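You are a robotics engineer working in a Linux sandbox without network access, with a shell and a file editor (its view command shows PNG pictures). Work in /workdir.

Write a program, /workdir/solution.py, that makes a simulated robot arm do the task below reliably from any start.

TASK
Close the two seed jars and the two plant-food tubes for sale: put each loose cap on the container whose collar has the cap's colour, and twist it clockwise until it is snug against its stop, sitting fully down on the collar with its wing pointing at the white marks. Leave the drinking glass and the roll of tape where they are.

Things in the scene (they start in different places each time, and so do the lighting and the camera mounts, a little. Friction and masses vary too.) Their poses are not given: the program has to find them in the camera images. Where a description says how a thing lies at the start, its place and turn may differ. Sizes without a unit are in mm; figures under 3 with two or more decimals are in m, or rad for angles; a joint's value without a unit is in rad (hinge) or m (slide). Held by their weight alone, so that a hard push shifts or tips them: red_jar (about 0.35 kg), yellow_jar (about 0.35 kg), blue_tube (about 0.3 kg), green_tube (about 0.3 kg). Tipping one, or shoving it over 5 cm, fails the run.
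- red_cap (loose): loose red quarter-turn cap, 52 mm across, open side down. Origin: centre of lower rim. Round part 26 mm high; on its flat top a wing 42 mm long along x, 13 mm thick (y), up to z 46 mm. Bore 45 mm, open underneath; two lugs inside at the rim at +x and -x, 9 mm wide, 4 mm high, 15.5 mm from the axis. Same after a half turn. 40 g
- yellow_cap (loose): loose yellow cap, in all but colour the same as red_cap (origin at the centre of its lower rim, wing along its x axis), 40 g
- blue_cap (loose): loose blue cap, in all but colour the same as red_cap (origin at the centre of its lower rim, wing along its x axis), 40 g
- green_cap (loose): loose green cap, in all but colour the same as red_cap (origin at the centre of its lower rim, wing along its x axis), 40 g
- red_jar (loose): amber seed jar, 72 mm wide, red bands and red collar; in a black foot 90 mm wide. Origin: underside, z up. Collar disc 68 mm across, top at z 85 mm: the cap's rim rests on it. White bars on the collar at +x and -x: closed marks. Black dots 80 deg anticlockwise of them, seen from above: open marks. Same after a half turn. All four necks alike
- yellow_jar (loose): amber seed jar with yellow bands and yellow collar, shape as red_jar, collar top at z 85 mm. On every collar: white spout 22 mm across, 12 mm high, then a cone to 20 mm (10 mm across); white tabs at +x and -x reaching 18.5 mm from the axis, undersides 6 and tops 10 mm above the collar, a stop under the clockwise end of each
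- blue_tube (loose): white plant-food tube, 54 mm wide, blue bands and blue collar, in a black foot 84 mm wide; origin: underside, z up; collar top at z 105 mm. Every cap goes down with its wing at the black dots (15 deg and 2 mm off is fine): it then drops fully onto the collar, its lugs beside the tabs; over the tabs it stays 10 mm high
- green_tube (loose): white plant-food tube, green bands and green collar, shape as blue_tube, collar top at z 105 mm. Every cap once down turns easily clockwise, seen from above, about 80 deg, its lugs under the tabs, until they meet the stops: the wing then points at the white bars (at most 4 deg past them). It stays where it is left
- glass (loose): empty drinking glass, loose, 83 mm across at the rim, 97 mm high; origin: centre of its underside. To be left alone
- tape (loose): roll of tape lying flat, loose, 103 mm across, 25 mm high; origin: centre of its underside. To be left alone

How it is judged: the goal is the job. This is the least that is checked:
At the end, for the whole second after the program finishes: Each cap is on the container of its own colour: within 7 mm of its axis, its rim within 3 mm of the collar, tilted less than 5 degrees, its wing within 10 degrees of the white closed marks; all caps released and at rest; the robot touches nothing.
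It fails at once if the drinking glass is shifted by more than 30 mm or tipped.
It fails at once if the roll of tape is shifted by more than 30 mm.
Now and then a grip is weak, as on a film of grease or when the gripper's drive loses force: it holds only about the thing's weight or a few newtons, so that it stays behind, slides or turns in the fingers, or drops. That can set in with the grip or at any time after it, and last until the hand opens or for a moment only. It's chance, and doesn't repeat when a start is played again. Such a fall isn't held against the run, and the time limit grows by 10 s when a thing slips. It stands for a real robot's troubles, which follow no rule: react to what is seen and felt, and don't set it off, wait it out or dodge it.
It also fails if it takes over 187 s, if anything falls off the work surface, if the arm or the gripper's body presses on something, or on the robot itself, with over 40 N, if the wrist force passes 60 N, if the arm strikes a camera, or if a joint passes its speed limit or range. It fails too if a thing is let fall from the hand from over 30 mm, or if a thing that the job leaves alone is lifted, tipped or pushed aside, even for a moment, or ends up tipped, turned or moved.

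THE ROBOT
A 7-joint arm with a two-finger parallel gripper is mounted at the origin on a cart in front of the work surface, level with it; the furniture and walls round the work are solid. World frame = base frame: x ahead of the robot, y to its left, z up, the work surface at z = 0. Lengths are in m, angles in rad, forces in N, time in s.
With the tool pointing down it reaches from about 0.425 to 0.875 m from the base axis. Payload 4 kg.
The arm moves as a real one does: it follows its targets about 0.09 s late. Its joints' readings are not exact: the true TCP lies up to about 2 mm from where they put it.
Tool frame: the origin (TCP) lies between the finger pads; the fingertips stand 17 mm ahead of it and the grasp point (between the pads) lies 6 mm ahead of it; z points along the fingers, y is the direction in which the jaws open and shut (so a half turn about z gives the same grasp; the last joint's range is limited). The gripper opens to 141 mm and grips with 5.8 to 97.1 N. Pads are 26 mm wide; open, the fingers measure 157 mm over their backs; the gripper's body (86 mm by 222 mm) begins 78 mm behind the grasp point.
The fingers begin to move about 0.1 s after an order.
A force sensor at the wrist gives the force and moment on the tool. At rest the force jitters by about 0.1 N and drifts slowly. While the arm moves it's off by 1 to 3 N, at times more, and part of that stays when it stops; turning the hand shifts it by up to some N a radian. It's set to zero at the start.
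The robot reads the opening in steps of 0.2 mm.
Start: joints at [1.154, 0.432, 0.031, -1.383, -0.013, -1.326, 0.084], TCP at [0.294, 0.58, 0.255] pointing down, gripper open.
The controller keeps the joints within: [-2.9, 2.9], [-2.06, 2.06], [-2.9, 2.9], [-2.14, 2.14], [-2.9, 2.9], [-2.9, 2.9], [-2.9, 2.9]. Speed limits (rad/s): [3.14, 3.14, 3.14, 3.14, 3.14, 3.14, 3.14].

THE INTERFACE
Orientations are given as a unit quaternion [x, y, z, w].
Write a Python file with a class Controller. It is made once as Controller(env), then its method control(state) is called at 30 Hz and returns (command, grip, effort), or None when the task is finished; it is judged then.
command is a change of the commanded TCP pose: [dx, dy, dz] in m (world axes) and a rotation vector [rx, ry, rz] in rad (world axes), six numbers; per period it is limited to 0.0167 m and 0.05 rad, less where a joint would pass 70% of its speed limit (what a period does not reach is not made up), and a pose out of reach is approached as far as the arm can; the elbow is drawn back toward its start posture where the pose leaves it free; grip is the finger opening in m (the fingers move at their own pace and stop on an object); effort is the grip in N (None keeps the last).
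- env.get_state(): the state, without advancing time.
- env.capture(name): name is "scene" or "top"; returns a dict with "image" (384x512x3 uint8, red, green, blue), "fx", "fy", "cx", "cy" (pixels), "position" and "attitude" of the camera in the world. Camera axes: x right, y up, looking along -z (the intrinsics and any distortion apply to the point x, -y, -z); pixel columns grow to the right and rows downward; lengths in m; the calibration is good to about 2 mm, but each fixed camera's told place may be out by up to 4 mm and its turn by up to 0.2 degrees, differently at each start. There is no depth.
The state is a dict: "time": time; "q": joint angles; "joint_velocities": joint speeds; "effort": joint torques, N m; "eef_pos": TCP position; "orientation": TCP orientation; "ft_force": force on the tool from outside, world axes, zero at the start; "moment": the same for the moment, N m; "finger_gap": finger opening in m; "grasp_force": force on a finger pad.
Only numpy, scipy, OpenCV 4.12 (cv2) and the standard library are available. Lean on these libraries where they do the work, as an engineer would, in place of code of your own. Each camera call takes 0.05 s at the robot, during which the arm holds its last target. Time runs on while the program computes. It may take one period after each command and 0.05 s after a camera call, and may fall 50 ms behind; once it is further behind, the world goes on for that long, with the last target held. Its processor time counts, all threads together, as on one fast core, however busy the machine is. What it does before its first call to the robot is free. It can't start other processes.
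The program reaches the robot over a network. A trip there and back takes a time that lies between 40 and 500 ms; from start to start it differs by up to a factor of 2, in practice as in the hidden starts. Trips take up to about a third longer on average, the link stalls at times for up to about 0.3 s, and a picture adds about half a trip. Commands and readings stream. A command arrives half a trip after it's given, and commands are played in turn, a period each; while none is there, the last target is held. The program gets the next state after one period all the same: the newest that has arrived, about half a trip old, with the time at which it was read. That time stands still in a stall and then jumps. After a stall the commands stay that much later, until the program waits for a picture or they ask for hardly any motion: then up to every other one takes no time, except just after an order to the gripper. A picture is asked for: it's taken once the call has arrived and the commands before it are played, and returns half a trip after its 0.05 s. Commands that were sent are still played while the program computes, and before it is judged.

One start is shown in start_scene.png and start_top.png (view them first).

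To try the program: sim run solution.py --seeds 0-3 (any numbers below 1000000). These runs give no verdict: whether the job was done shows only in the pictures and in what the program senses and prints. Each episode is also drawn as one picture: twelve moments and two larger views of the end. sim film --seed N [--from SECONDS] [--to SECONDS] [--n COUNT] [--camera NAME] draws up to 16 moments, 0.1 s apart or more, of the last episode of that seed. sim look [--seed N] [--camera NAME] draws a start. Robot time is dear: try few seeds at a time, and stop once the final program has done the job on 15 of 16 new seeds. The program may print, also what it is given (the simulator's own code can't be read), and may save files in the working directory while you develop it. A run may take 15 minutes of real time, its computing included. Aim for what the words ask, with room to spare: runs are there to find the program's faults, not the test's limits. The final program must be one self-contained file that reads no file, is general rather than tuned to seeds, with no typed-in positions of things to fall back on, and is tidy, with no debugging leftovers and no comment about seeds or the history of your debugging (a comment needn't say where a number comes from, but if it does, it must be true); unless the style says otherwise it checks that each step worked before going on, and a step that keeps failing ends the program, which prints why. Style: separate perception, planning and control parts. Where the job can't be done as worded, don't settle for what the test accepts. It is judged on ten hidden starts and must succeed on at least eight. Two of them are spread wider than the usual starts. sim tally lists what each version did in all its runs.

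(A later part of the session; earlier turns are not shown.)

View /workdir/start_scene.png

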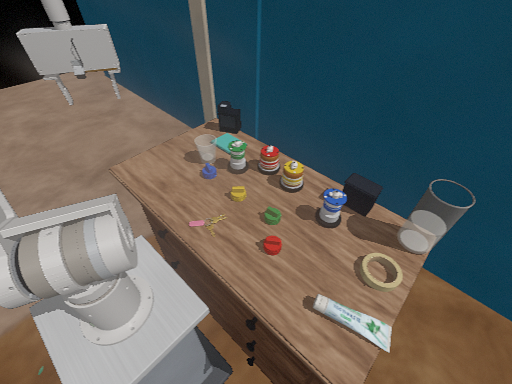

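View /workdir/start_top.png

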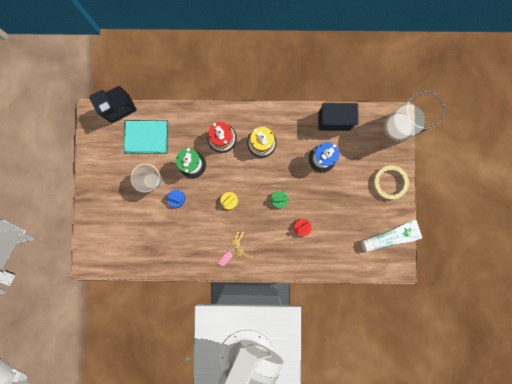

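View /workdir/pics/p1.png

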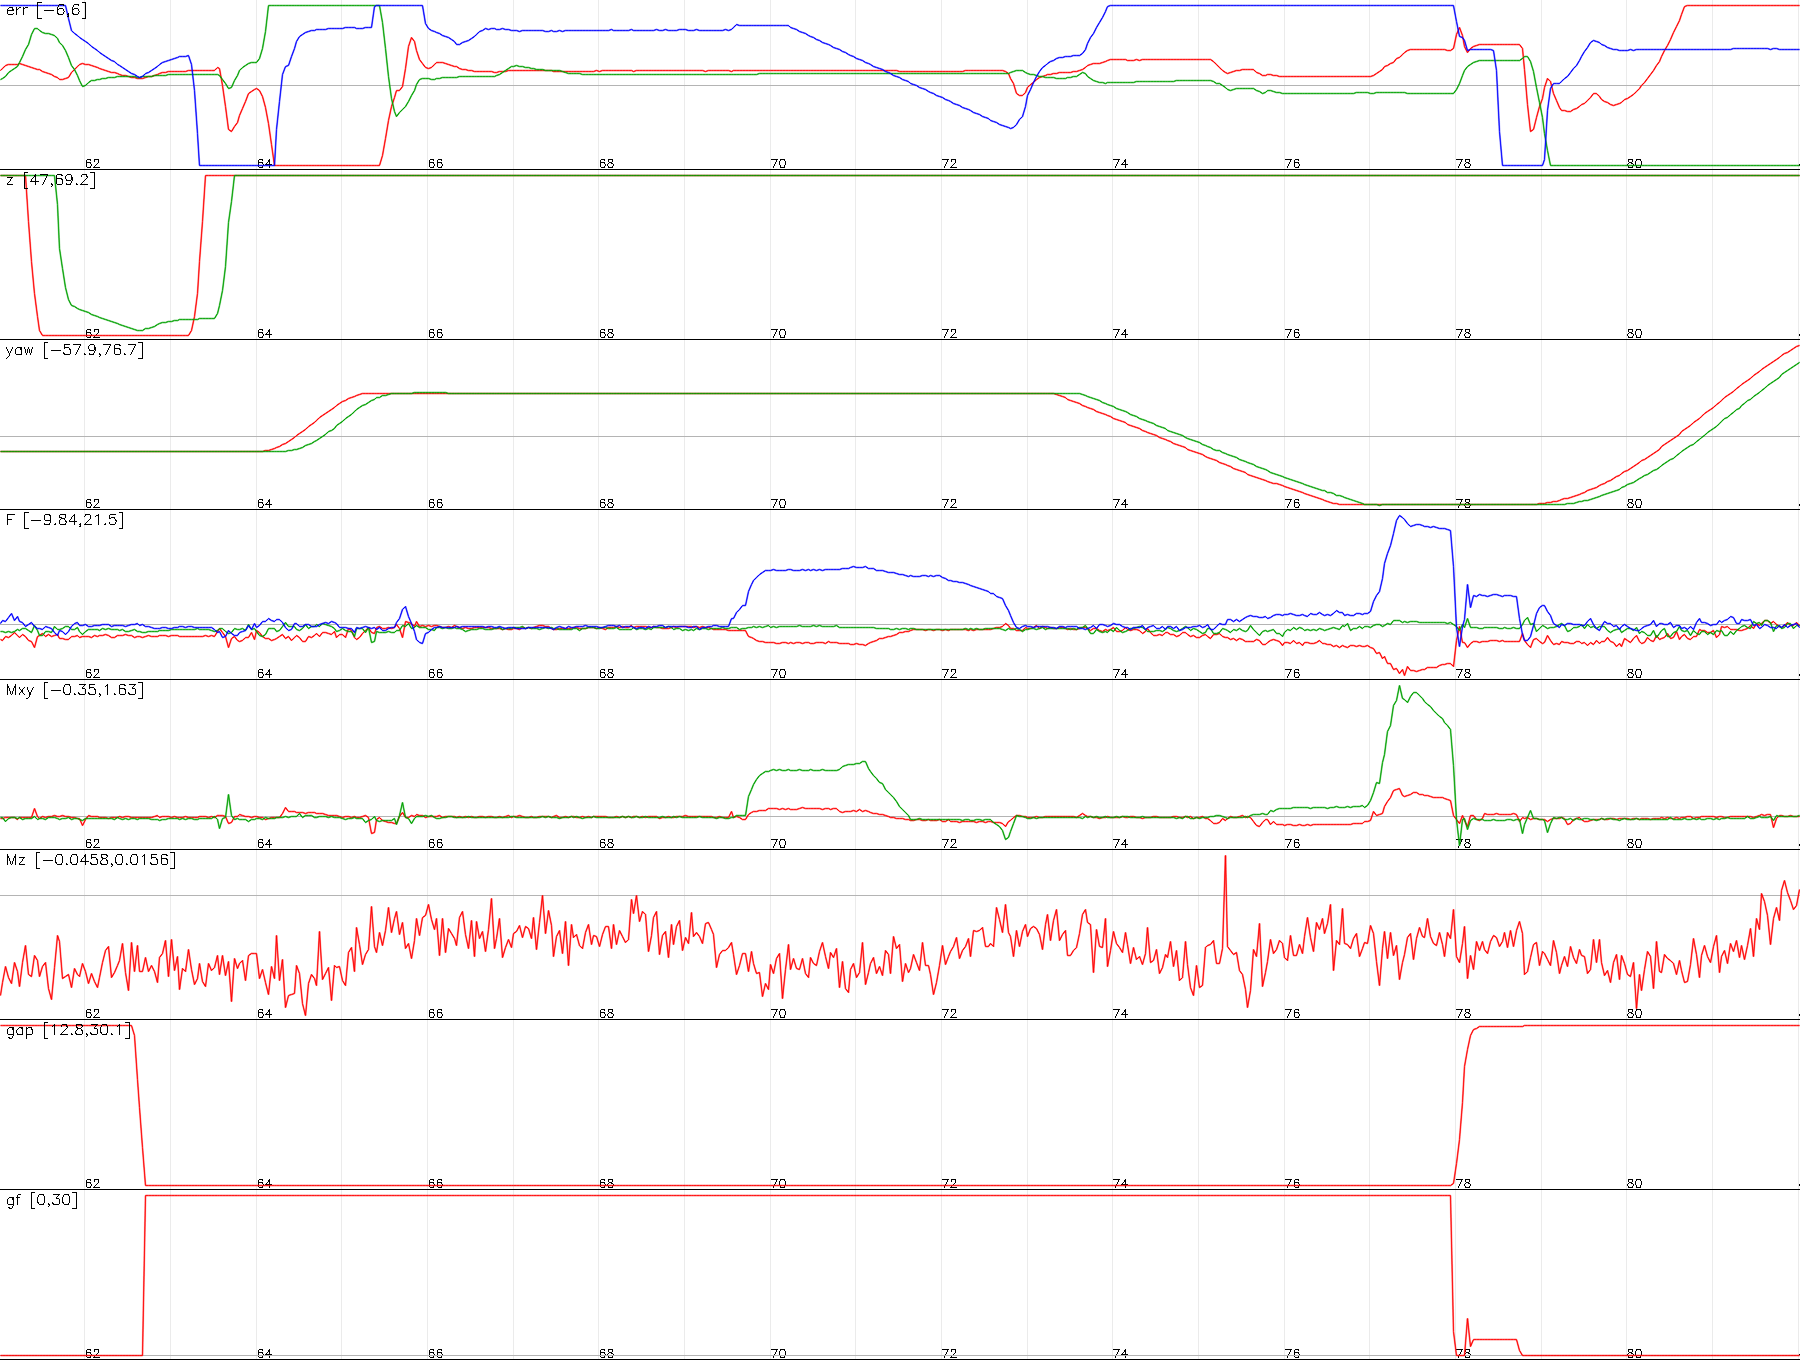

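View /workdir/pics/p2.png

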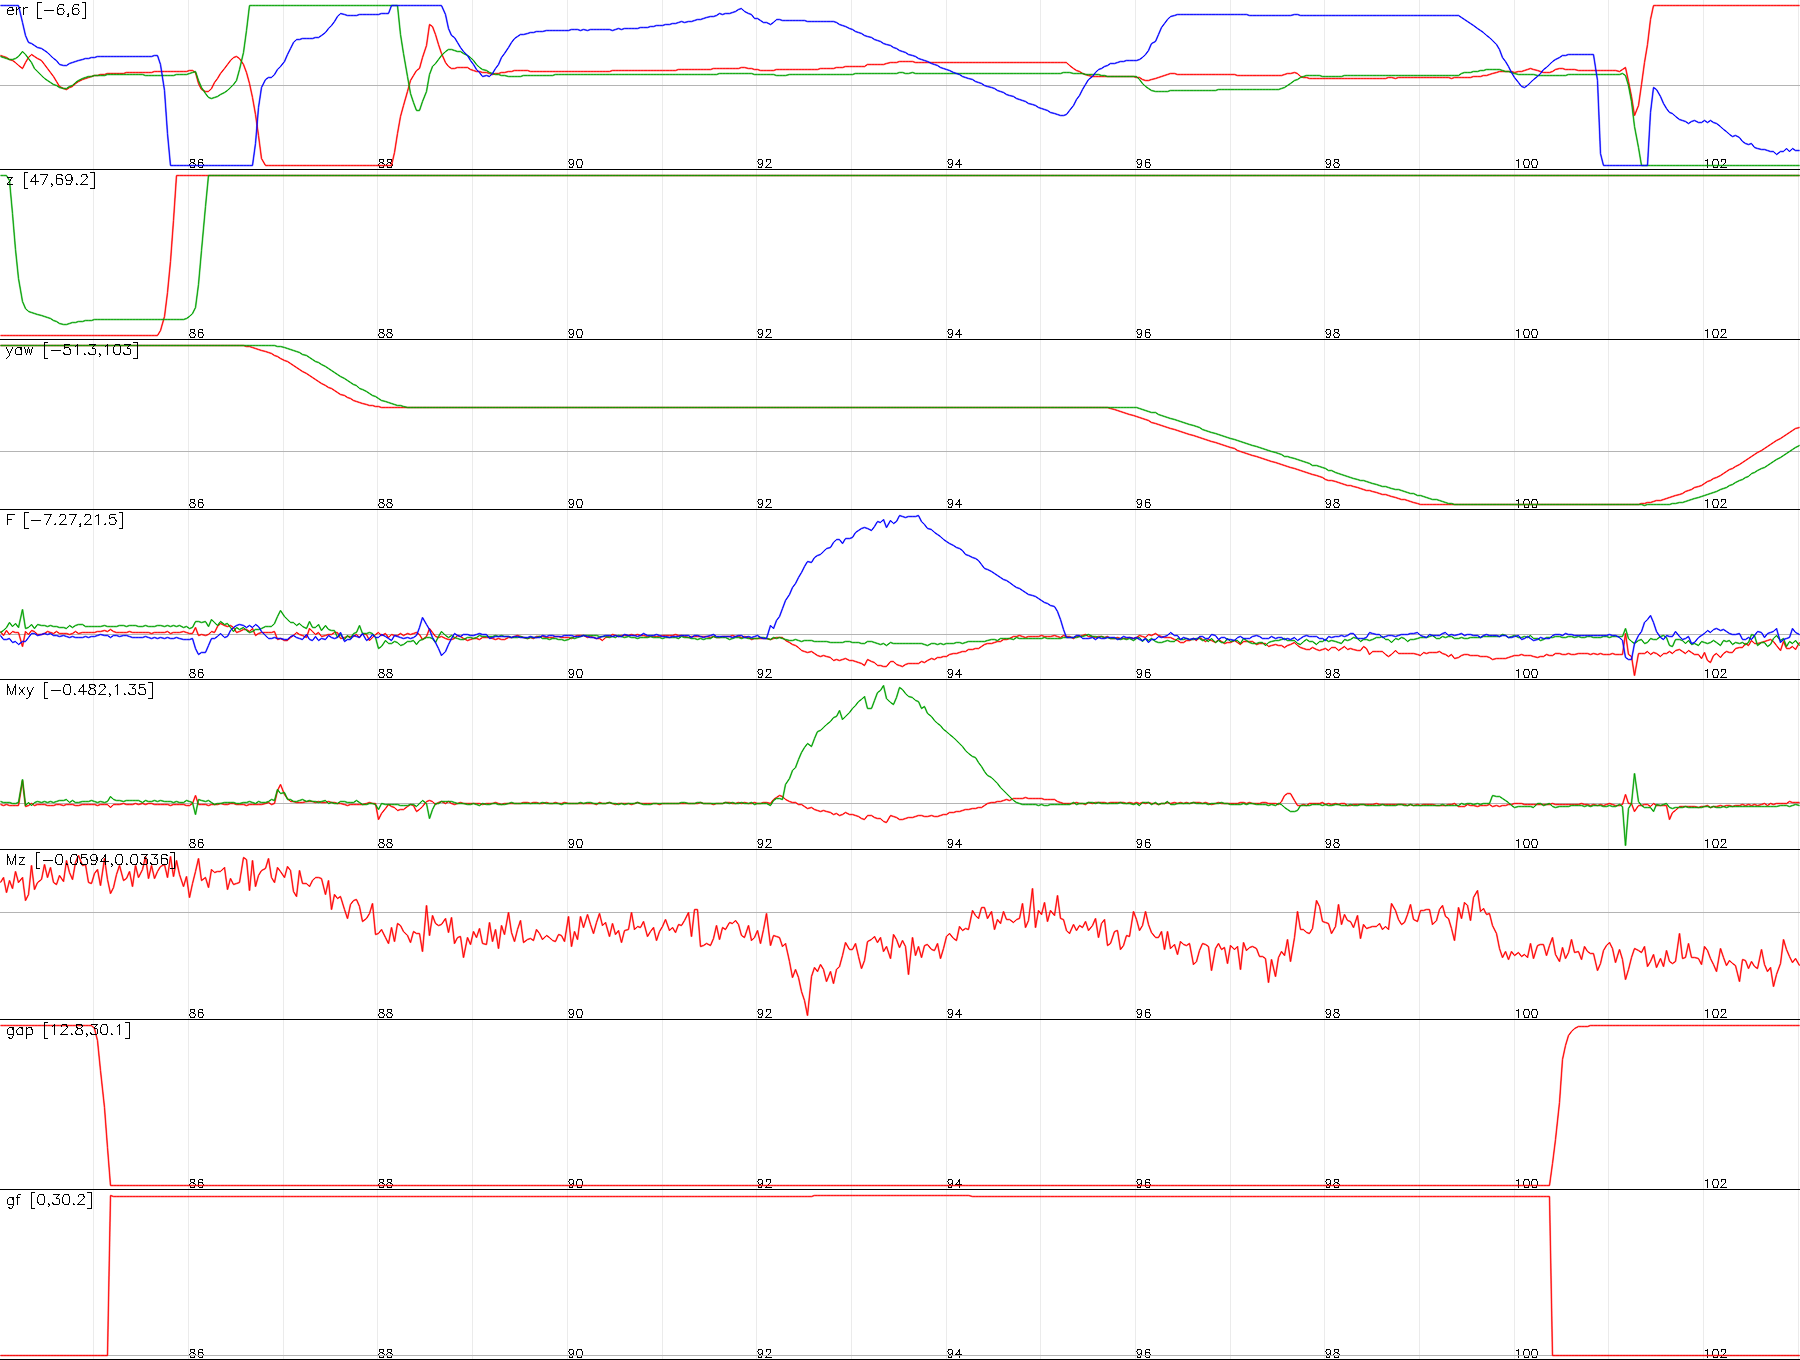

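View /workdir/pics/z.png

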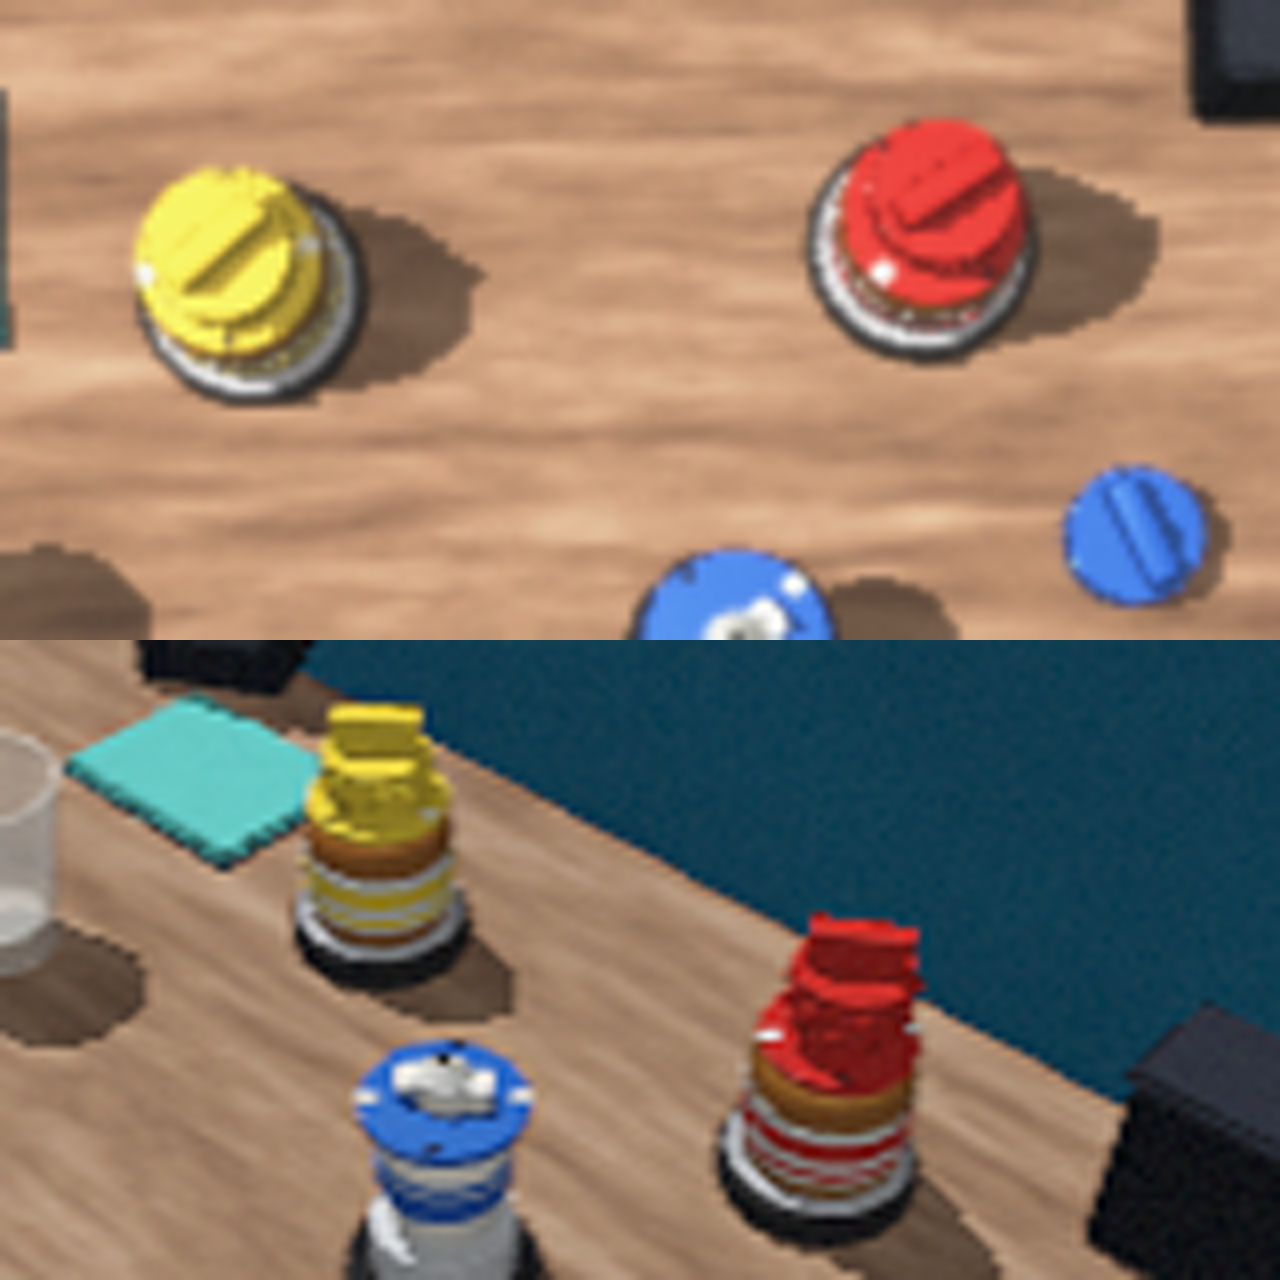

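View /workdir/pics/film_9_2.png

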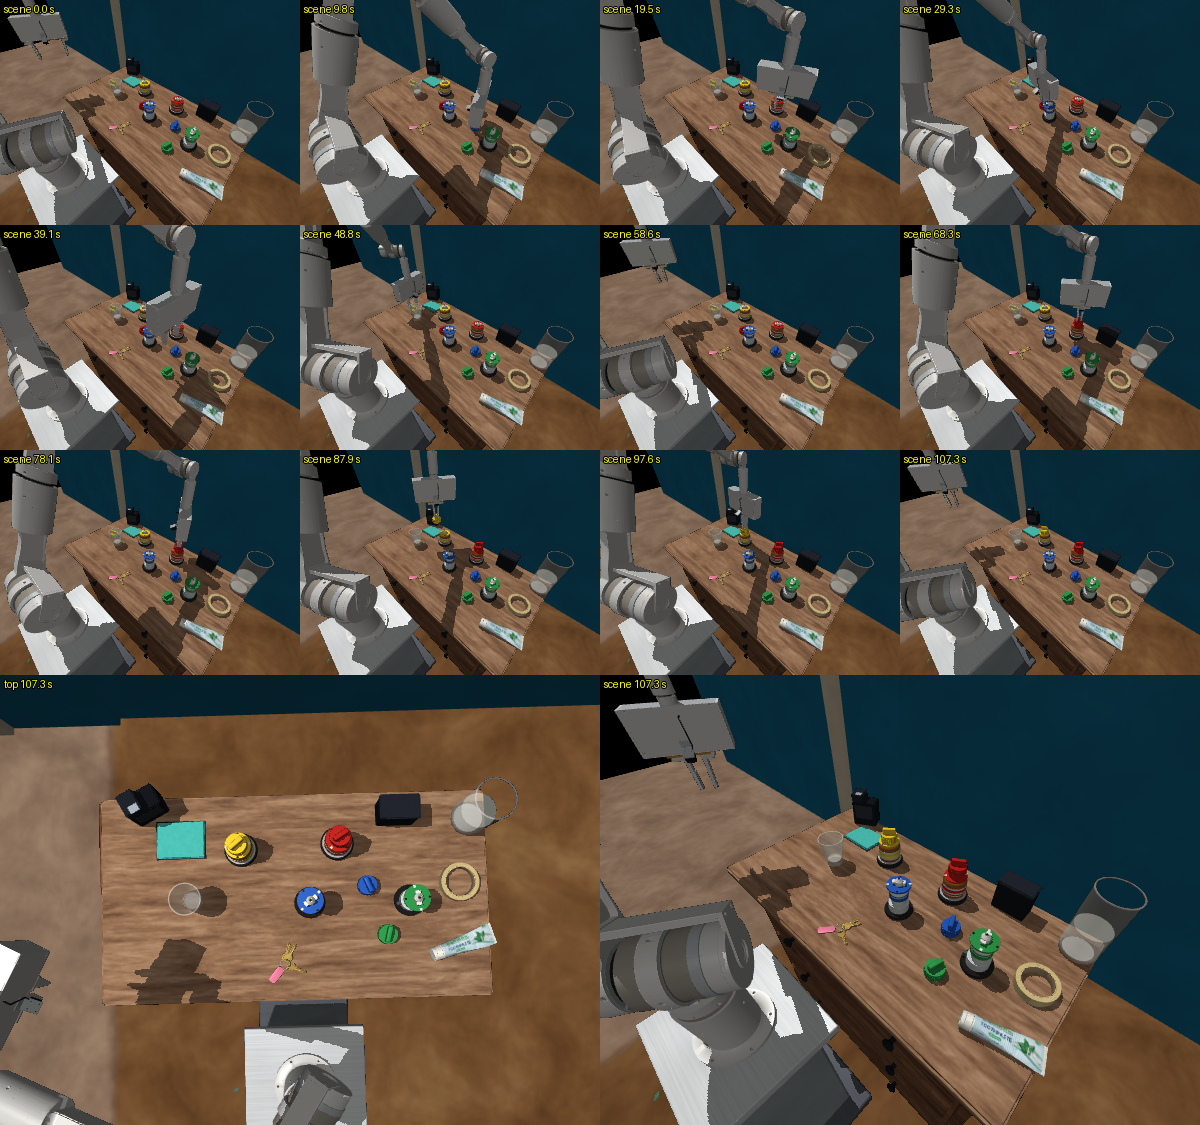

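```bash
cd /workdir; cat > dump.py <<'E'
import pickle,sys,numpy as np
from scipy.spatial.transform import Rotation as R
log=pickle.load(open(sys.argv[1],'rb'))[0]; k=int(sys.argv[2])
np.set_printoptions(suppress=True,linewidth=200)
for a,b in zip(sys.argv[3::2],sys.argv[4::2]):
  for l in [l for l in log if float(a)<=l[4]['time']<=float(b)][::k]:
    s=l[4]; y=np.arctan2(*R.from_quat(s['orientation']).apply([1,0,0])[1::-1])
    print('%.2f %s zc %.1f z %.1f'%(s['time'],l[0],l[1][2]*1e3,s['eef_pos'][2]*1e3),np.round((s['eef_pos']-l[1])[:2]*1e3,1),'yaw %.0f %.1f'%(np.degrees(l[2]),np.degrees(y)),np.round(s['ft_force'],1),'Mz %.3f'%s['moment'][2],'%.1f %.0f'%(s['finger_gap']*1e3,s['grasp_force']))
  print()
E
python3 dump.py data/exp1.pkl 5 16.5 19 69 78.5 91.5 100.5; python3 dump.py data/exp1.pkl 2 6.8 9.2
```

```text
16.50 touchblue zc 43.7 z 46.9 [1.  0.8] yaw 24 24.0 [-0.5 -1.2  0. ] Mz -0.009 30.1 0
16.66 touchblue zc 43.2 z 46.4 [1.  0.8] yaw 24 24.0 [-0.7 -1.  -0. ] Mz -0.011 30.1 0
16.79 touchblue zc 42.7 z 46.0 [1.  0.8] yaw 24 24.0 [-0.9 -1.4 -0.1] Mz -0.023 30.1 0
17.00 touchblue zc 42.2 z 45.4 [1.  0.8] yaw 24 24.0 [-0.9 -1.5 -0.2] Mz -0.020 30.1 0
17.17 touchblue zc 41.7 z 45.2 [1.1 0.8] yaw 24 24.0 [-1.3 -1.3 -0.2] Mz -0.017 30.1 0
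17.33 touchblue zc 41.2 z 44.7 [1.1 0.8] yaw 24 24.0 [-1.2 -1.1 -0.2] Mz -0.024 30.1 0
17.50 touchblue zc 40.7 z 44.2 [1.1 0.8] yaw 24 24.0 [-0.8 -1.3 -0.5] Mz -0.023 30.1 0
17.67 touchblue zc 40.2 z 43.7 [1.1 0.8] yaw 24 24.0 [-1.  -1.3  0.7] Mz -0.015 30.1 1
17.84 touchblue zc 39.9 z 43.7 [1.1 0.8] yaw 24 24.0 [-1.7 -0.8  4.7] Mz -0.016 30.1 2
18.01 touchblue zc 39.9 z 43.6 [1.1 0.8] yaw 24 24.0 [-2.7 -0.5  8.5] Mz -0.026 30.1 4
18.17 touchblue zc 39.9 z 43.6 [1.2 0.8] yaw 24 24.1 [-2.8 -0.5 10.8] Mz -0.022 30.1 5
18.33 touchblue zc 39.9 z 43.6 [1.3 0.7] yaw 24 24.1 [-3.  -0.2 10.8] Mz -0.020 30.1 5
18.50 touchblue zc 40.5 z 43.6 [1.3 0.7] yaw 24 24.1 [-3.2 -0.  10.9] Mz -0.018 30.1 5
18.68 touchblue zc 61.6 z 43.6 [1.3 0.7] yaw 24 24.1 [-3.1 -0.3 11.1] Mz -0.002 30.1 5
18.84 touchblue zc 105.0 z 43.6 [1.3 0.7] yaw 24 24.1 [-3.1 -0.1 10.7] Mz -0.013 30.1 5
18.97 touchblue zc 154.0 z 44.6 [1.8 0.8] yaw 24 24.0 [-0.8 -0.2 -3.1] Mz -0.011 30.1 0

69.00 insertred zc 132.0 z 136.1 [1.1 0.8] yaw 36 36.2 [-0.4 -1.  -0.3] Mz -0.016 12.8 30
69.17 insertred zc 131.0 z 135.1 [1.1 0.8] yaw 36 36.2 [-0.6 -0.8 -0.8] Mz -0.016 12.8 30
69.33 insertred zc 130.0 z 134.1 [1.1 0.8] yaw 36 36.2 [-0.8 -0.8 -0.1] Mz -0.015 12.8 30
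69.51 insertred zc 129.0 z 133.1 [1.1 0.8] yaw 36 36.2 [-1.2 -0.8 -0.3] Mz -0.020 12.8 30
69.67 insertred zc 128.4 z 132.9 [1.1 0.8] yaw 36 36.2 [-1.1 -0.8  3.8] Mz -0.022 12.8 30
69.83 insertred zc 128.4 z 132.8 [1.1 0.8] yaw 36 36.2 [-3.  -0.5  9.3] Mz -0.030 12.8 30
70.00 insertred zc 128.4 z 132.8 [1.1 0.8] yaw 36 36.2 [-3.4 -0.5 10.6] Mz -0.027 12.8 30
70.17 insertred zc 128.4 z 132.8 [1.1 0.8] yaw 36 36.2 [-3.4 -0.3 10.6] Mz -0.028 12.8 30
70.34 insertred zc 128.8 z 132.8 [1.1 0.8] yaw 36 36.2 [-3.5 -0.2 10.6] Mz -0.028 12.8 30
70.50 insertred zc 129.3 z 132.8 [1.1 0.8] yaw 36 36.2 [-3.6 -0.3 10.7] Mz -0.026 12.8 30
70.67 insertred zc 129.8 z 132.8 [1.1 0.8] yaw 36 36.2 [-3.3 -0.4 10.8] Mz -0.028 12.8 30
70.84 insertred zc 130.3 z 132.8 [1.1 0.8] yaw 36 36.2 [-3.6 -0.6 10.9] Mz -0.025 12.8 30
71.00 insertred zc 130.8 z 132.8 [1.1 0.8] yaw 36 36.2 [-3.7 -0.6 11.2] Mz -0.031 12.8 30
71.17 insertred zc 131.3 z 132.8 [1.1 0.8] yaw 36 36.2 [-3.5 -0.6 10.9] Mz -0.026 12.8 30
71.34 insertred zc 131.8 z 132.8 [1.1 0.8] yaw 36 36.2 [-2.5 -0.7 10.4] Mz -0.021 12.8 30
71.51 insertred zc 132.3 z 132.8 [1.  0.8] yaw 36 36.2 [-1.6 -0.9  9.8] Mz -0.019 12.8 30
71.67 insertred zc 132.8 z 132.8 [1.  0.8] yaw 36 36.2 [-1.  -0.8  9.5] Mz -0.023 12.8 30
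71.83 insertred zc 133.3 z 132.8 [1.  0.8] yaw 36 36.2 [-1.  -1.   9.5] Mz -0.027 12.8 30
72.00 insertred zc 133.8 z 132.8 [1.  0.8] yaw 36 36.2 [-1.1 -1.   9.1] Mz -0.019 12.8 30
72.16 insertred zc 134.3 z 132.8 [1.  0.8] yaw 36 36.2 [-1.  -1.   8.5] Mz -0.016 12.8 30
72.34 insertred zc 134.8 z 132.9 [1.1 0.8] yaw 36 36.2 [-1.  -0.8  7.6] Mz -0.023 12.8 30
72.50 insertred zc 135.3 z 132.9 [1.1 0.8] yaw 36 36.2 [-0.9 -0.8  6.7] Mz -0.020 12.8 30
72.67 insertred zc 135.8 z 132.9 [1.1 0.8] yaw 36 36.2 [-0.6 -0.7  5.4] Mz -0.009 12.8 30
72.83 insertred zc 136.2 z 133.0 [0.1 1. ] yaw 36 36.2 [-0.8 -1.   0.4] Mz -0.023 12.8 30
73.01 insertred zc 136.2 z 135.4 [-0.2  0.9] yaw 36 36.2 [-0.7 -0.9 -0.3] Mz -0.016 12.8 30
73.17 insertred zc 136.2 z 137.5 [0.7 0.6] yaw 36 36.2 [-0.4 -0.6 -0.3] Mz -0.020 12.8 30
73.33 twistred zc 136.2 z 138.2 [0.9 0.5] yaw 35 36.2 [-0.8 -0.8 -0.7] Mz -0.005 12.8 30
73.50 twistred zc 136.2 z 138.4 [1.  0.6] yaw 30 36.2 [-0.8 -0.8 -0.4] Mz -0.023 12.8 30
73.67 twistred zc 136.2 z 138.9 [1.3 0.8] yaw 25 34.6 [-0.6 -0.2 -0.9] Mz -0.006 12.8 30
73.83 twistred zc 136.2 z 140.9 [1.6 0.2] yaw 20 29.7 [-1.2 -1.3  0.1] Mz -0.020 12.8 30
74.00 twistred zc 136.2 z 142.4 [1.9 0.2] yaw 15 24.6 [-0.6 -1.2  0.2] Mz -0.014 12.8 30
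74.17 twistred zc 136.2 z 142.5 [1.9 0.2] yaw 10 19.5 [-0.9 -1.2 -0.5] Mz -0.019 12.8 30
74.33 twistred zc 136.2 z 142.5 [1.9 0.2] yaw 5 14.4 [-1.7 -0.6 -0.2] Mz -0.027 12.8 30
74.50 twistred zc 136.2 z 142.5 [1.9 0.3] yaw 0 9.4 [-2.1 -1.1 -0.8] Mz -0.021 12.8 30
74.67 twistred zc 136.2 z 142.4 [1.9 0.3] yaw -5 4.1 [-1.9 -0.8 -0.3] Mz -0.018 12.8 30
74.84 twistred zc 136.2 z 142.4 [1.9 0.3] yaw -10 -0.9 [-1.6 -0.4 -0.6] Mz -0.018 12.8 30
75.00 twistred zc 136.2 z 142.4 [1.9 0.3] yaw -15 -5.6 [-2.5 -1.4 -0.2] Mz -0.035 12.8 30
75.17 twistred zc 136.2 z 142.4 [1.8 0.2] yaw -20 -10.8 [-1.9 -1.6 -0.9] Mz -0.017 12.8 30
75.33 twistred zc 136.2 z 142.5 [ 0.9 -0.3] yaw -25 -15.3 [-2.5 -1.1  1.1] Mz -0.020 12.8 30
75.50 twistred zc 136.2 z 142.9 [ 1.1 -0.2] yaw -30 -20.3 [-3.  -1.2  0.9] Mz -0.030 12.8 30
75.67 twistred zc 136.2 z 142.9 [ 1.  -0.4] yaw -35 -25.5 [-2.8 -1.6  1.6] Mz -0.023 12.8 30
75.83 twistred zc 136.2 z 143.0 [ 0.8 -0.4] yaw -39 -30.3 [-3.1 -1.2  1.5] Mz -0.017 12.8 30
76.00 twistred zc 136.2 z 143.0 [ 0.6 -0.6] yaw -43 -34.9 [-3.6 -1.5  2.1] Mz -0.024 12.8 30
76.17 twistred zc 136.2 z 143.0 [ 0.6 -0.6] yaw -47 -39.2 [-3.4 -0.5  1.7] Mz -0.019 12.8 30
76.33 twistred zc 136.2 z 143.0 [ 0.6 -0.6] yaw -51 -43.0 [-3.8 -1.   2.1] Mz -0.022 12.8 30
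76.51 twistred zc 136.2 z 143.0 [ 0.6 -0.6] yaw -55 -47.2 [-3.9 -1.   2. ] Mz -0.011 12.8 30
76.67 twistred zc 136.2 z 143.0 [ 0.6 -0.6] yaw -58 -51.2 [-4.1 -0.2  2.3] Mz -0.005 12.8 30
76.83 twistred zc 136.2 z 143.0 [ 0.6 -0.6] yaw -58 -55.0 [-4.2 -0.7  2.2] Mz -0.015 12.8 30
77.01 twistred zc 136.2 z 143.0 [ 0.6 -0.6] yaw -58 -57.8 [-4.5 -0.5  2.6] Mz -0.011 12.8 30
77.17 twistred zc 136.2 z 142.8 [ 1.4 -0.5] yaw -58 -57.9 [-6.2 -0.2 11.9] Mz -0.014 12.8 30
77.33 twistred zc 136.2 z 142.6 [ 2.  -0.6] yaw -58 -57.9 [-9.6  0.9 21.5] Mz -0.032 12.8 30
77.51 twistred zc 136.2 z 142.6 [ 2.7 -0.6] yaw -58 -57.8 [-9.   0.6 19.5] Mz -0.024 12.8 30
77.67 twistred zc 136.2 z 142.6 [ 2.7 -0.6] yaw -58 -57.8 [-8.4  0.5 19.2] Mz -0.009 12.8 30
77.83 twistred zc 136.2 z 142.6 [ 2.6 -0.6] yaw -58 -57.8 [-7.7  0.4 18.8] Mz -0.019 12.8 30
78.01 twistred zc 136.2 z 141.0 [ 3.8 -0.3] yaw -58 -57.9 [-3.1 -0.3 -0.6] Mz -0.023 15.1 0
78.17 twistred zc 136.2 z 138.9 [2.7 1.6] yaw -58 -57.8 [-3.6 -0.5  3.4] Mz -0.023 28.9 2
78.34 twistred zc 136.2 z 138.8 [3.1 1.8] yaw -58 -57.7 [-3.3 -0.5  5.7] Mz -0.021 29.9 3

91.50 insertyellow zc 133.6 z 138.7 [1.2 0.8] yaw 43 42.8 [-0.6 -0.6 -0.2] Mz -0.019 12.8 30
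91.67 insertyellow zc 132.6 z 138.0 [1.2 0.8] yaw 43 42.8 [-0.4 -0.6 -0.4] Mz -0.010 12.8 30
91.83 insertyellow zc 131.6 z 137.3 [1.3 0.8] yaw 43 42.8 [-0.5 -0.7 -0.2] Mz -0.013 12.8 30
92.00 insertyellow zc 130.6 z 135.6 [1.1 0.8] yaw 43 42.8 [-0.7 -0.7 -0.2] Mz -0.010 12.8 30
92.17 insertyellow zc 129.6 z 134.3 [1.1 0.8] yaw 43 42.8 [-0.7 -0.5  1. ] Mz -0.013 12.8 30
92.33 insertyellow zc 129.4 z 134.2 [1.1 0.8] yaw 43 42.8 [-1.4 -1.   7.2] Mz -0.028 12.8 30
92.50 insertyellow zc 129.4 z 134.2 [1.1 0.8] yaw 43 42.8 [-3.  -1.1 12.2] Mz -0.051 12.8 30
92.67 insertyellow zc 129.4 z 134.2 [1.2 0.8] yaw 43 42.9 [-4.  -1.3 14.4] Mz -0.030 12.8 30
92.83 insertyellow zc 129.5 z 134.2 [1.3 0.8] yaw 43 42.9 [-4.5 -1.4 17. ] Mz -0.033 12.8 30
93.00 insertyellow zc 130.0 z 134.2 [1.4 0.8] yaw 43 42.9 [-4.6 -1.4 17.5] Mz -0.021 12.8 30
93.17 insertyellow zc 130.5 z 134.1 [1.5 0.9] yaw 43 42.9 [-4.5 -1.3 19.2] Mz -0.017 12.8 30
93.33 insertyellow zc 131.0 z 134.1 [1.6 0.9] yaw 43 42.9 [-5.7 -1.7 20.7] Mz -0.022 12.8 30
93.50 insertyellow zc 131.5 z 134.1 [1.7 0.9] yaw 43 42.9 [-5.6 -1.6 21.3] Mz -0.020 12.8 30
93.67 insertyellow zc 132.0 z 134.1 [1.7 0.9] yaw 43 42.9 [-5.2 -1.6 21.3] Mz -0.025 12.8 30
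93.83 insertyellow zc 132.5 z 134.1 [1.7 0.9] yaw 43 42.9 [-4.4 -1.6 18.8] Mz -0.021 12.8 30
94.00 insertyellow zc 133.0 z 134.2 [1.7 0.9] yaw 43 42.9 [-3.9 -1.6 16.8] Mz -0.014 12.8 30
94.17 insertyellow zc 133.5 z 134.2 [1.7 0.9] yaw 43 42.9 [-3.1 -1.5 15.1] Mz -0.010 12.8 30
94.33 insertyellow zc 134.0 z 134.2 [1.7 0.9] yaw 43 42.9 [-2.5 -1.2 13.3] Mz -0.003 12.8 30
94.50 insertyellow zc 134.5 z 134.2 [1.7 0.9] yaw 43 42.9 [-1.5 -0.9 11.1] Mz -0.010 12.8 30
94.67 insertyellow zc 135.0 z 134.2 [1.7 0.9] yaw 43 42.9 [-0.6 -0.7  9.4] Mz -0.004 12.8 30
94.83 insertyellow zc 135.5 z 134.2 [1.7 0.9] yaw 43 42.9 [-0.5 -0.7  7.6] Mz -0.009 12.8 30
95.00 insertyellow zc 136.0 z 134.2 [1.7 0.9] yaw 43 42.9 [-0.2 -0.7  6.1] Mz -0.001 12.8 30
95.17 insertyellow zc 136.5 z 134.3 [1.7 0.9] yaw 43 42.9 [-0.3 -0.7  4.2] Mz 0.010 12.8 30
95.34 insertyellow zc 136.6 z 135.1 [1.3 0.9] yaw 43 42.8 [-0.7 -0.6 -0.5] Mz -0.007 12.8 30
95.50 insertyellow zc 136.6 z 137.0 [0.7 0.8] yaw 43 42.8 [-0.3  0.  -0.7] Mz -0.010 12.8 30
95.67 insertyellow zc 136.6 z 138.0 [0.6 0.7] yaw 43 42.8 [-0.5 -0.5 -0.7] Mz -0.004 12.8 30
95.84 twistyellow zc 136.6 z 138.4 [0.6 0.6] yaw 39 42.8 [-0.6 -0.8 -0.7] Mz -0.022 12.8 30
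96.00 twistyellow zc 136.6 z 138.4 [0.6 0.6] yaw 34 42.5 [-0.5 -0.8 -0.5] Mz -0.004 12.8 30
96.17 twistyellow zc 136.6 z 139.7 [ 0.4 -0.4] yaw 29 38.1 [-0.2 -0.7 -0.9] Mz -0.011 12.8 30
96.33 twistyellow zc 136.6 z 141.5 [ 0.8 -0.5] yaw 24 33.3 [-0.6 -1.1 -0.2] Mz -0.011 12.8 30
96.51 twistyellow zc 136.6 z 141.9 [ 0.8 -0.4] yaw 19 27.9 [-1.4 -0.9 -0.6] Mz -0.018 12.8 30
96.67 twistyellow zc 136.6 z 141.9 [ 0.8 -0.4] yaw 14 23.0 [-0.5 -0.7 -0.3] Mz -0.022 12.8 30
96.83 twistyellow zc 136.6 z 141.9 [ 0.8 -0.4] yaw 9 18.0 [-1.4 -1.4 -0.2] Mz -0.021 12.8 30
97.01 twistyellow zc 136.6 z 141.9 [ 0.8 -0.4] yaw 4 12.8 [-1.5 -1.3 -0.9] Mz -0.019 12.8 30
97.17 twistyellow zc 136.6 z 141.9 [ 0.7 -0.3] yaw -1 8.0 [-1.2 -1.1 -0.7] Mz -0.022 12.8 30
97.34 twistyellow zc 136.6 z 141.8 [ 0.7 -0.3] yaw -6 2.8 [-1.5 -1.4 -0.7] Mz -0.025 12.8 30
97.49 twistyellow zc 136.6 z 141.8 [ 0.7 -0.3] yaw -11 -1.7 [-2.  -1.1 -0.5] Mz -0.026 12.8 30
97.67 twistyellow zc 136.6 z 141.9 [0.9 0.4] yaw -16 -6.6 [-1.4 -1.  -0.5] Mz -0.014 12.8 30
97.83 twistyellow zc 136.6 z 141.8 [0.5 0.7] yaw -21 -11.5 [-2.6 -1.3 -0.4] Mz -0.012 12.8 30
97.99 twistyellow zc 136.6 z 141.8 [0.5 0.7] yaw -26 -16.2 [-2.4 -0.9 -1.1] Mz -0.005 12.8 30
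98.17 twistyellow zc 136.6 z 141.8 [0.5 0.7] yaw -30 -21.7 [-2.5 -1.6 -0.2] Mz -0.007 12.8 30
98.34 twistyellow zc 136.6 z 141.8 [0.5 0.7] yaw -34 -26.6 [-2.8 -0.7 -0.7] Mz -0.002 12.8 30
98.50 twistyellow zc 136.6 z 141.8 [0.5 0.7] yaw -38 -30.5 [-3.1 -1.   0.1] Mz -0.008 12.8 30
98.67 twistyellow zc 136.6 z 141.8 [0.5 0.7] yaw -42 -34.4 [-3.9 -0.9 -0.1] Mz -0.010 12.8 30
98.83 twistyellow zc 136.6 z 141.8 [0.5 0.7] yaw -46 -38.3 [-3.5 -0.7  0.1] Mz -0.006 12.8 30
99.00 twistyellow zc 136.6 z 141.8 [0.5 0.7] yaw -50 -42.3 [-3.8 -0.5 -0.1] Mz 0.001 12.8 30
99.17 twistyellow zc 136.6 z 141.8 [0.5 0.7] yaw -51 -46.3 [-3.3 -0.7 -0.2] Mz -0.004 12.8 30
99.33 twistyellow zc 136.6 z 141.8 [0.5 0.7] yaw -51 -50.1 [-3.7 -0.3  0. ] Mz -0.009 12.8 30
99.50 twistyellow zc 136.6 z 141.4 [0.6 0.9] yaw -51 -51.0 [-3.7 -0.7 -0. ] Mz 0.004 12.8 30
99.67 twistyellow zc 136.6 z 140.5 [0.7 1.1] yaw -51 -51.1 [-3.9 -0.4 -0.2] Mz 0.002 12.8 30
99.83 twistyellow zc 136.6 z 139.2 [1.  1.2] yaw -51 -51.1 [-4.2 -0.4 -0.4] Mz -0.020 12.8 30
100.00 twistyellow zc 136.6 z 137.2 [1.  0.8] yaw -51 -51.2 [-3.8 -0.2 -0.4] Mz -0.025 12.8 30
100.17 twistyellow zc 136.6 z 136.8 [1.2 0.8] yaw -51 -51.2 [-3.8 -0.2 -0.7] Mz -0.018 12.8 30
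100.33 twistyellow zc 136.6 z 137.9 [0.9 0.7] yaw -51 -51.2 [-3.6 -0.4 -0.7] Mz -0.025 12.8 30

6.80 blue zc 199.3 z 202.2 [1.1 0.9] yaw -66 -66.0 [-3.6 -0.3 -0.3] Mz -0.011 66.0 0
6.87 blue zc 194.2 z 202.2 [1.1 0.8] yaw -66 -66.0 [-3.7 -0.3 -0.1] Mz -0.021 66.0 0
6.94 blue zc 184.2 z 202.2 [1.1 0.8] yaw -66 -66.0 [-3.8 -0.1 -0.2] Mz -0.017 66.0 0
7.01 blue zc 170.1 z 202.2 [1.1 0.8] yaw -66 -66.0 [-3.7 -0.2 -0.1] Mz -0.012 66.0 0
7.07 blue zc 152.8 z 202.1 [1.1 0.8] yaw -66 -66.0 [-3.9 -0.2  0.3] Mz -0.018 66.0 0
7.13 blue zc 133.5 z 200.3 [1.5 0.6] yaw -66 -66.0 [-2.9 -0.1  1.1] Mz -0.015 66.0 0
7.20 blue zc 113.5 z 195.6 [1.6 0.7] yaw -66 -66.0 [-4.3 -0.3  2.5] Mz -0.023 66.0 0
7.26 blue zc 94.2 z 186.8 [1.6 0.8] yaw -66 -65.9 [-3.9 -0.4  1.7] Mz -0.017 66.0 0
7.33 blue zc 76.9 z 170.7 [1.7 0.9] yaw -66 -65.9 [-4.3  0.2  0.4] Mz -0.018 66.0 0
7.41 blue zc 62.8 z 150.7 [2.  1.7] yaw -66 -65.8 [-3.9 -1.2  0.4] Mz -0.010 66.0 0
7.47 blue zc 52.8 z 133.7 [2.2 2.4] yaw -66 -65.7 [-3.3 -0.4  0.3] Mz -0.020 66.0 0
7.54 blue zc 47.7 z 111.4 [2.3 3.4] yaw -66 -65.6 [-4.   0.2 -0.3] Mz -0.015 66.0 0
7.61 blue zc 47.0 z 92.8 [2.3 3.9] yaw -66 -65.6 [-3.2 -0.4  0.5] Mz -0.018 66.0 0
7.67 blue zc 47.0 z 78.5 [2.1 3.7] yaw -66 -65.6 [-3.1  0.1 -0.8] Mz -0.017 66.0 0
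7.73 blue zc 47.0 z 65.3 [1.7 3.5] yaw -66 -65.6 [-4.1  0.  -1.7] Mz -0.029 66.0 0
7.80 blue zc 47.0 z 56.4 [1.4 3. ] yaw -66 -65.7 [-4.2  0.  -1.2] Mz -0.019 66.0 0
7.87 blue zc 47.0 z 52.1 [1.2 2.3] yaw -66 -65.8 [-4.4 -0.2 -1.1] Mz -0.017 66.0 0
7.93 blue zc 47.0 z 51.0 [1.4 1.4] yaw -66 -65.9 [-4.  -0.5 -0. ] Mz -0.013 66.0 0
8.00 blue zc 47.0 z 50.6 [1.3 0.4] yaw -66 -66.0 [-3.6 -0.3  0.4] Mz -0.017 66.0 0
8.07 blue zc 47.0 z 50.1 [ 1.  -0.6] yaw -66 -66.1 [-4.1 -0.3  0.6] Mz -0.025 66.0 0
8.13 blue zc 47.0 z 49.6 [ 0.9 -0.3] yaw -66 -66.1 [-3.9  0.2  0.4] Mz -0.020 66.0 0
8.20 blue zc 47.0 z 49.2 [0.8 0. ] yaw -66 -66.1 [-3.7  0.   0.2] Mz -0.021 66.0 0
8.27 blue zc 47.0 z 48.7 [0.7 0.3] yaw -66 -66.0 [-4.2  0.  -0. ] Mz -0.013 66.0 0
8.34 blue zc 47.0 z 48.2 [0.6 0.5] yaw -66 -66.0 [-3.9 -0.   0. ] Mz -0.013 66.0 0
8.40 blue zc 47.0 z 47.8 [0.5 0.6] yaw -66 -66.0 [-3.6 -0.   0. ] Mz -0.016 66.0 0
8.47 blue zc 47.0 z 47.4 [0.4 0.7] yaw -66 -66.0 [-3.2 -0.3 -0.3] Mz -0.011 66.0 0
8.53 blue zc 47.0 z 47.5 [0.4 0.8] yaw -66 -66.0 [-3.6 -0.   0.1] Mz -0.010 66.0 0
8.60 blue zc 47.0 z 47.9 [0.6 0.8] yaw -66 -66.0 [-3.5 -0.3 -0.2] Mz -0.008 66.0 0
8.67 blue zc 47.0 z 48.2 [0.7 0.8] yaw -66 -66.0 [-3.6 -0.3  0.1] Mz -0.012 61.2 0
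8.74 blue zc 47.0 z 48.6 [0.9 0.8] yaw -66 -66.0 [-3.5 -0.3 -0.3] Mz -0.014 51.7 0
8.81 blue zc 47.0 z 48.8 [0.8 0.8] yaw -66 -66.0 [-3.6 -0.7  0. ] Mz -0.014 42.5 0
8.87 blue zc 47.0 z 48.9 [0.9 0.8] yaw -66 -66.0 [-3.5 -0.2 -0.2] Mz -0.012 41.8 10
8.94 blue zc 47.0 z 49.0 [1.  0.8] yaw -66 -66.0 [-3.5 -0.2 -0.5] Mz -0.016 41.8 10
9.00 blue zc 47.0 z 49.1 [1.  0.8] yaw -66 -66.0 [-3.5 -0.2 -0.5] Mz -0.013 41.8 10
9.07 blue zc 47.0 z 49.1 [1.  0.8] yaw -66 -66.0 [-3.5 -0.4 -0.5] Mz -0.023 41.8 10
9.13 blue zc 47.0 z 49.2 [1.  0.8] yaw -66 -66.0 [-3.6 -0.3 -0.6] Mz -0.015 41.8 10
9.19 blue zc 47.0 z 49.2 [1.  0.8] yaw -66 -66.0 [-3.5 -0.3 -0.4] Mz -0.017 41.8 10
```

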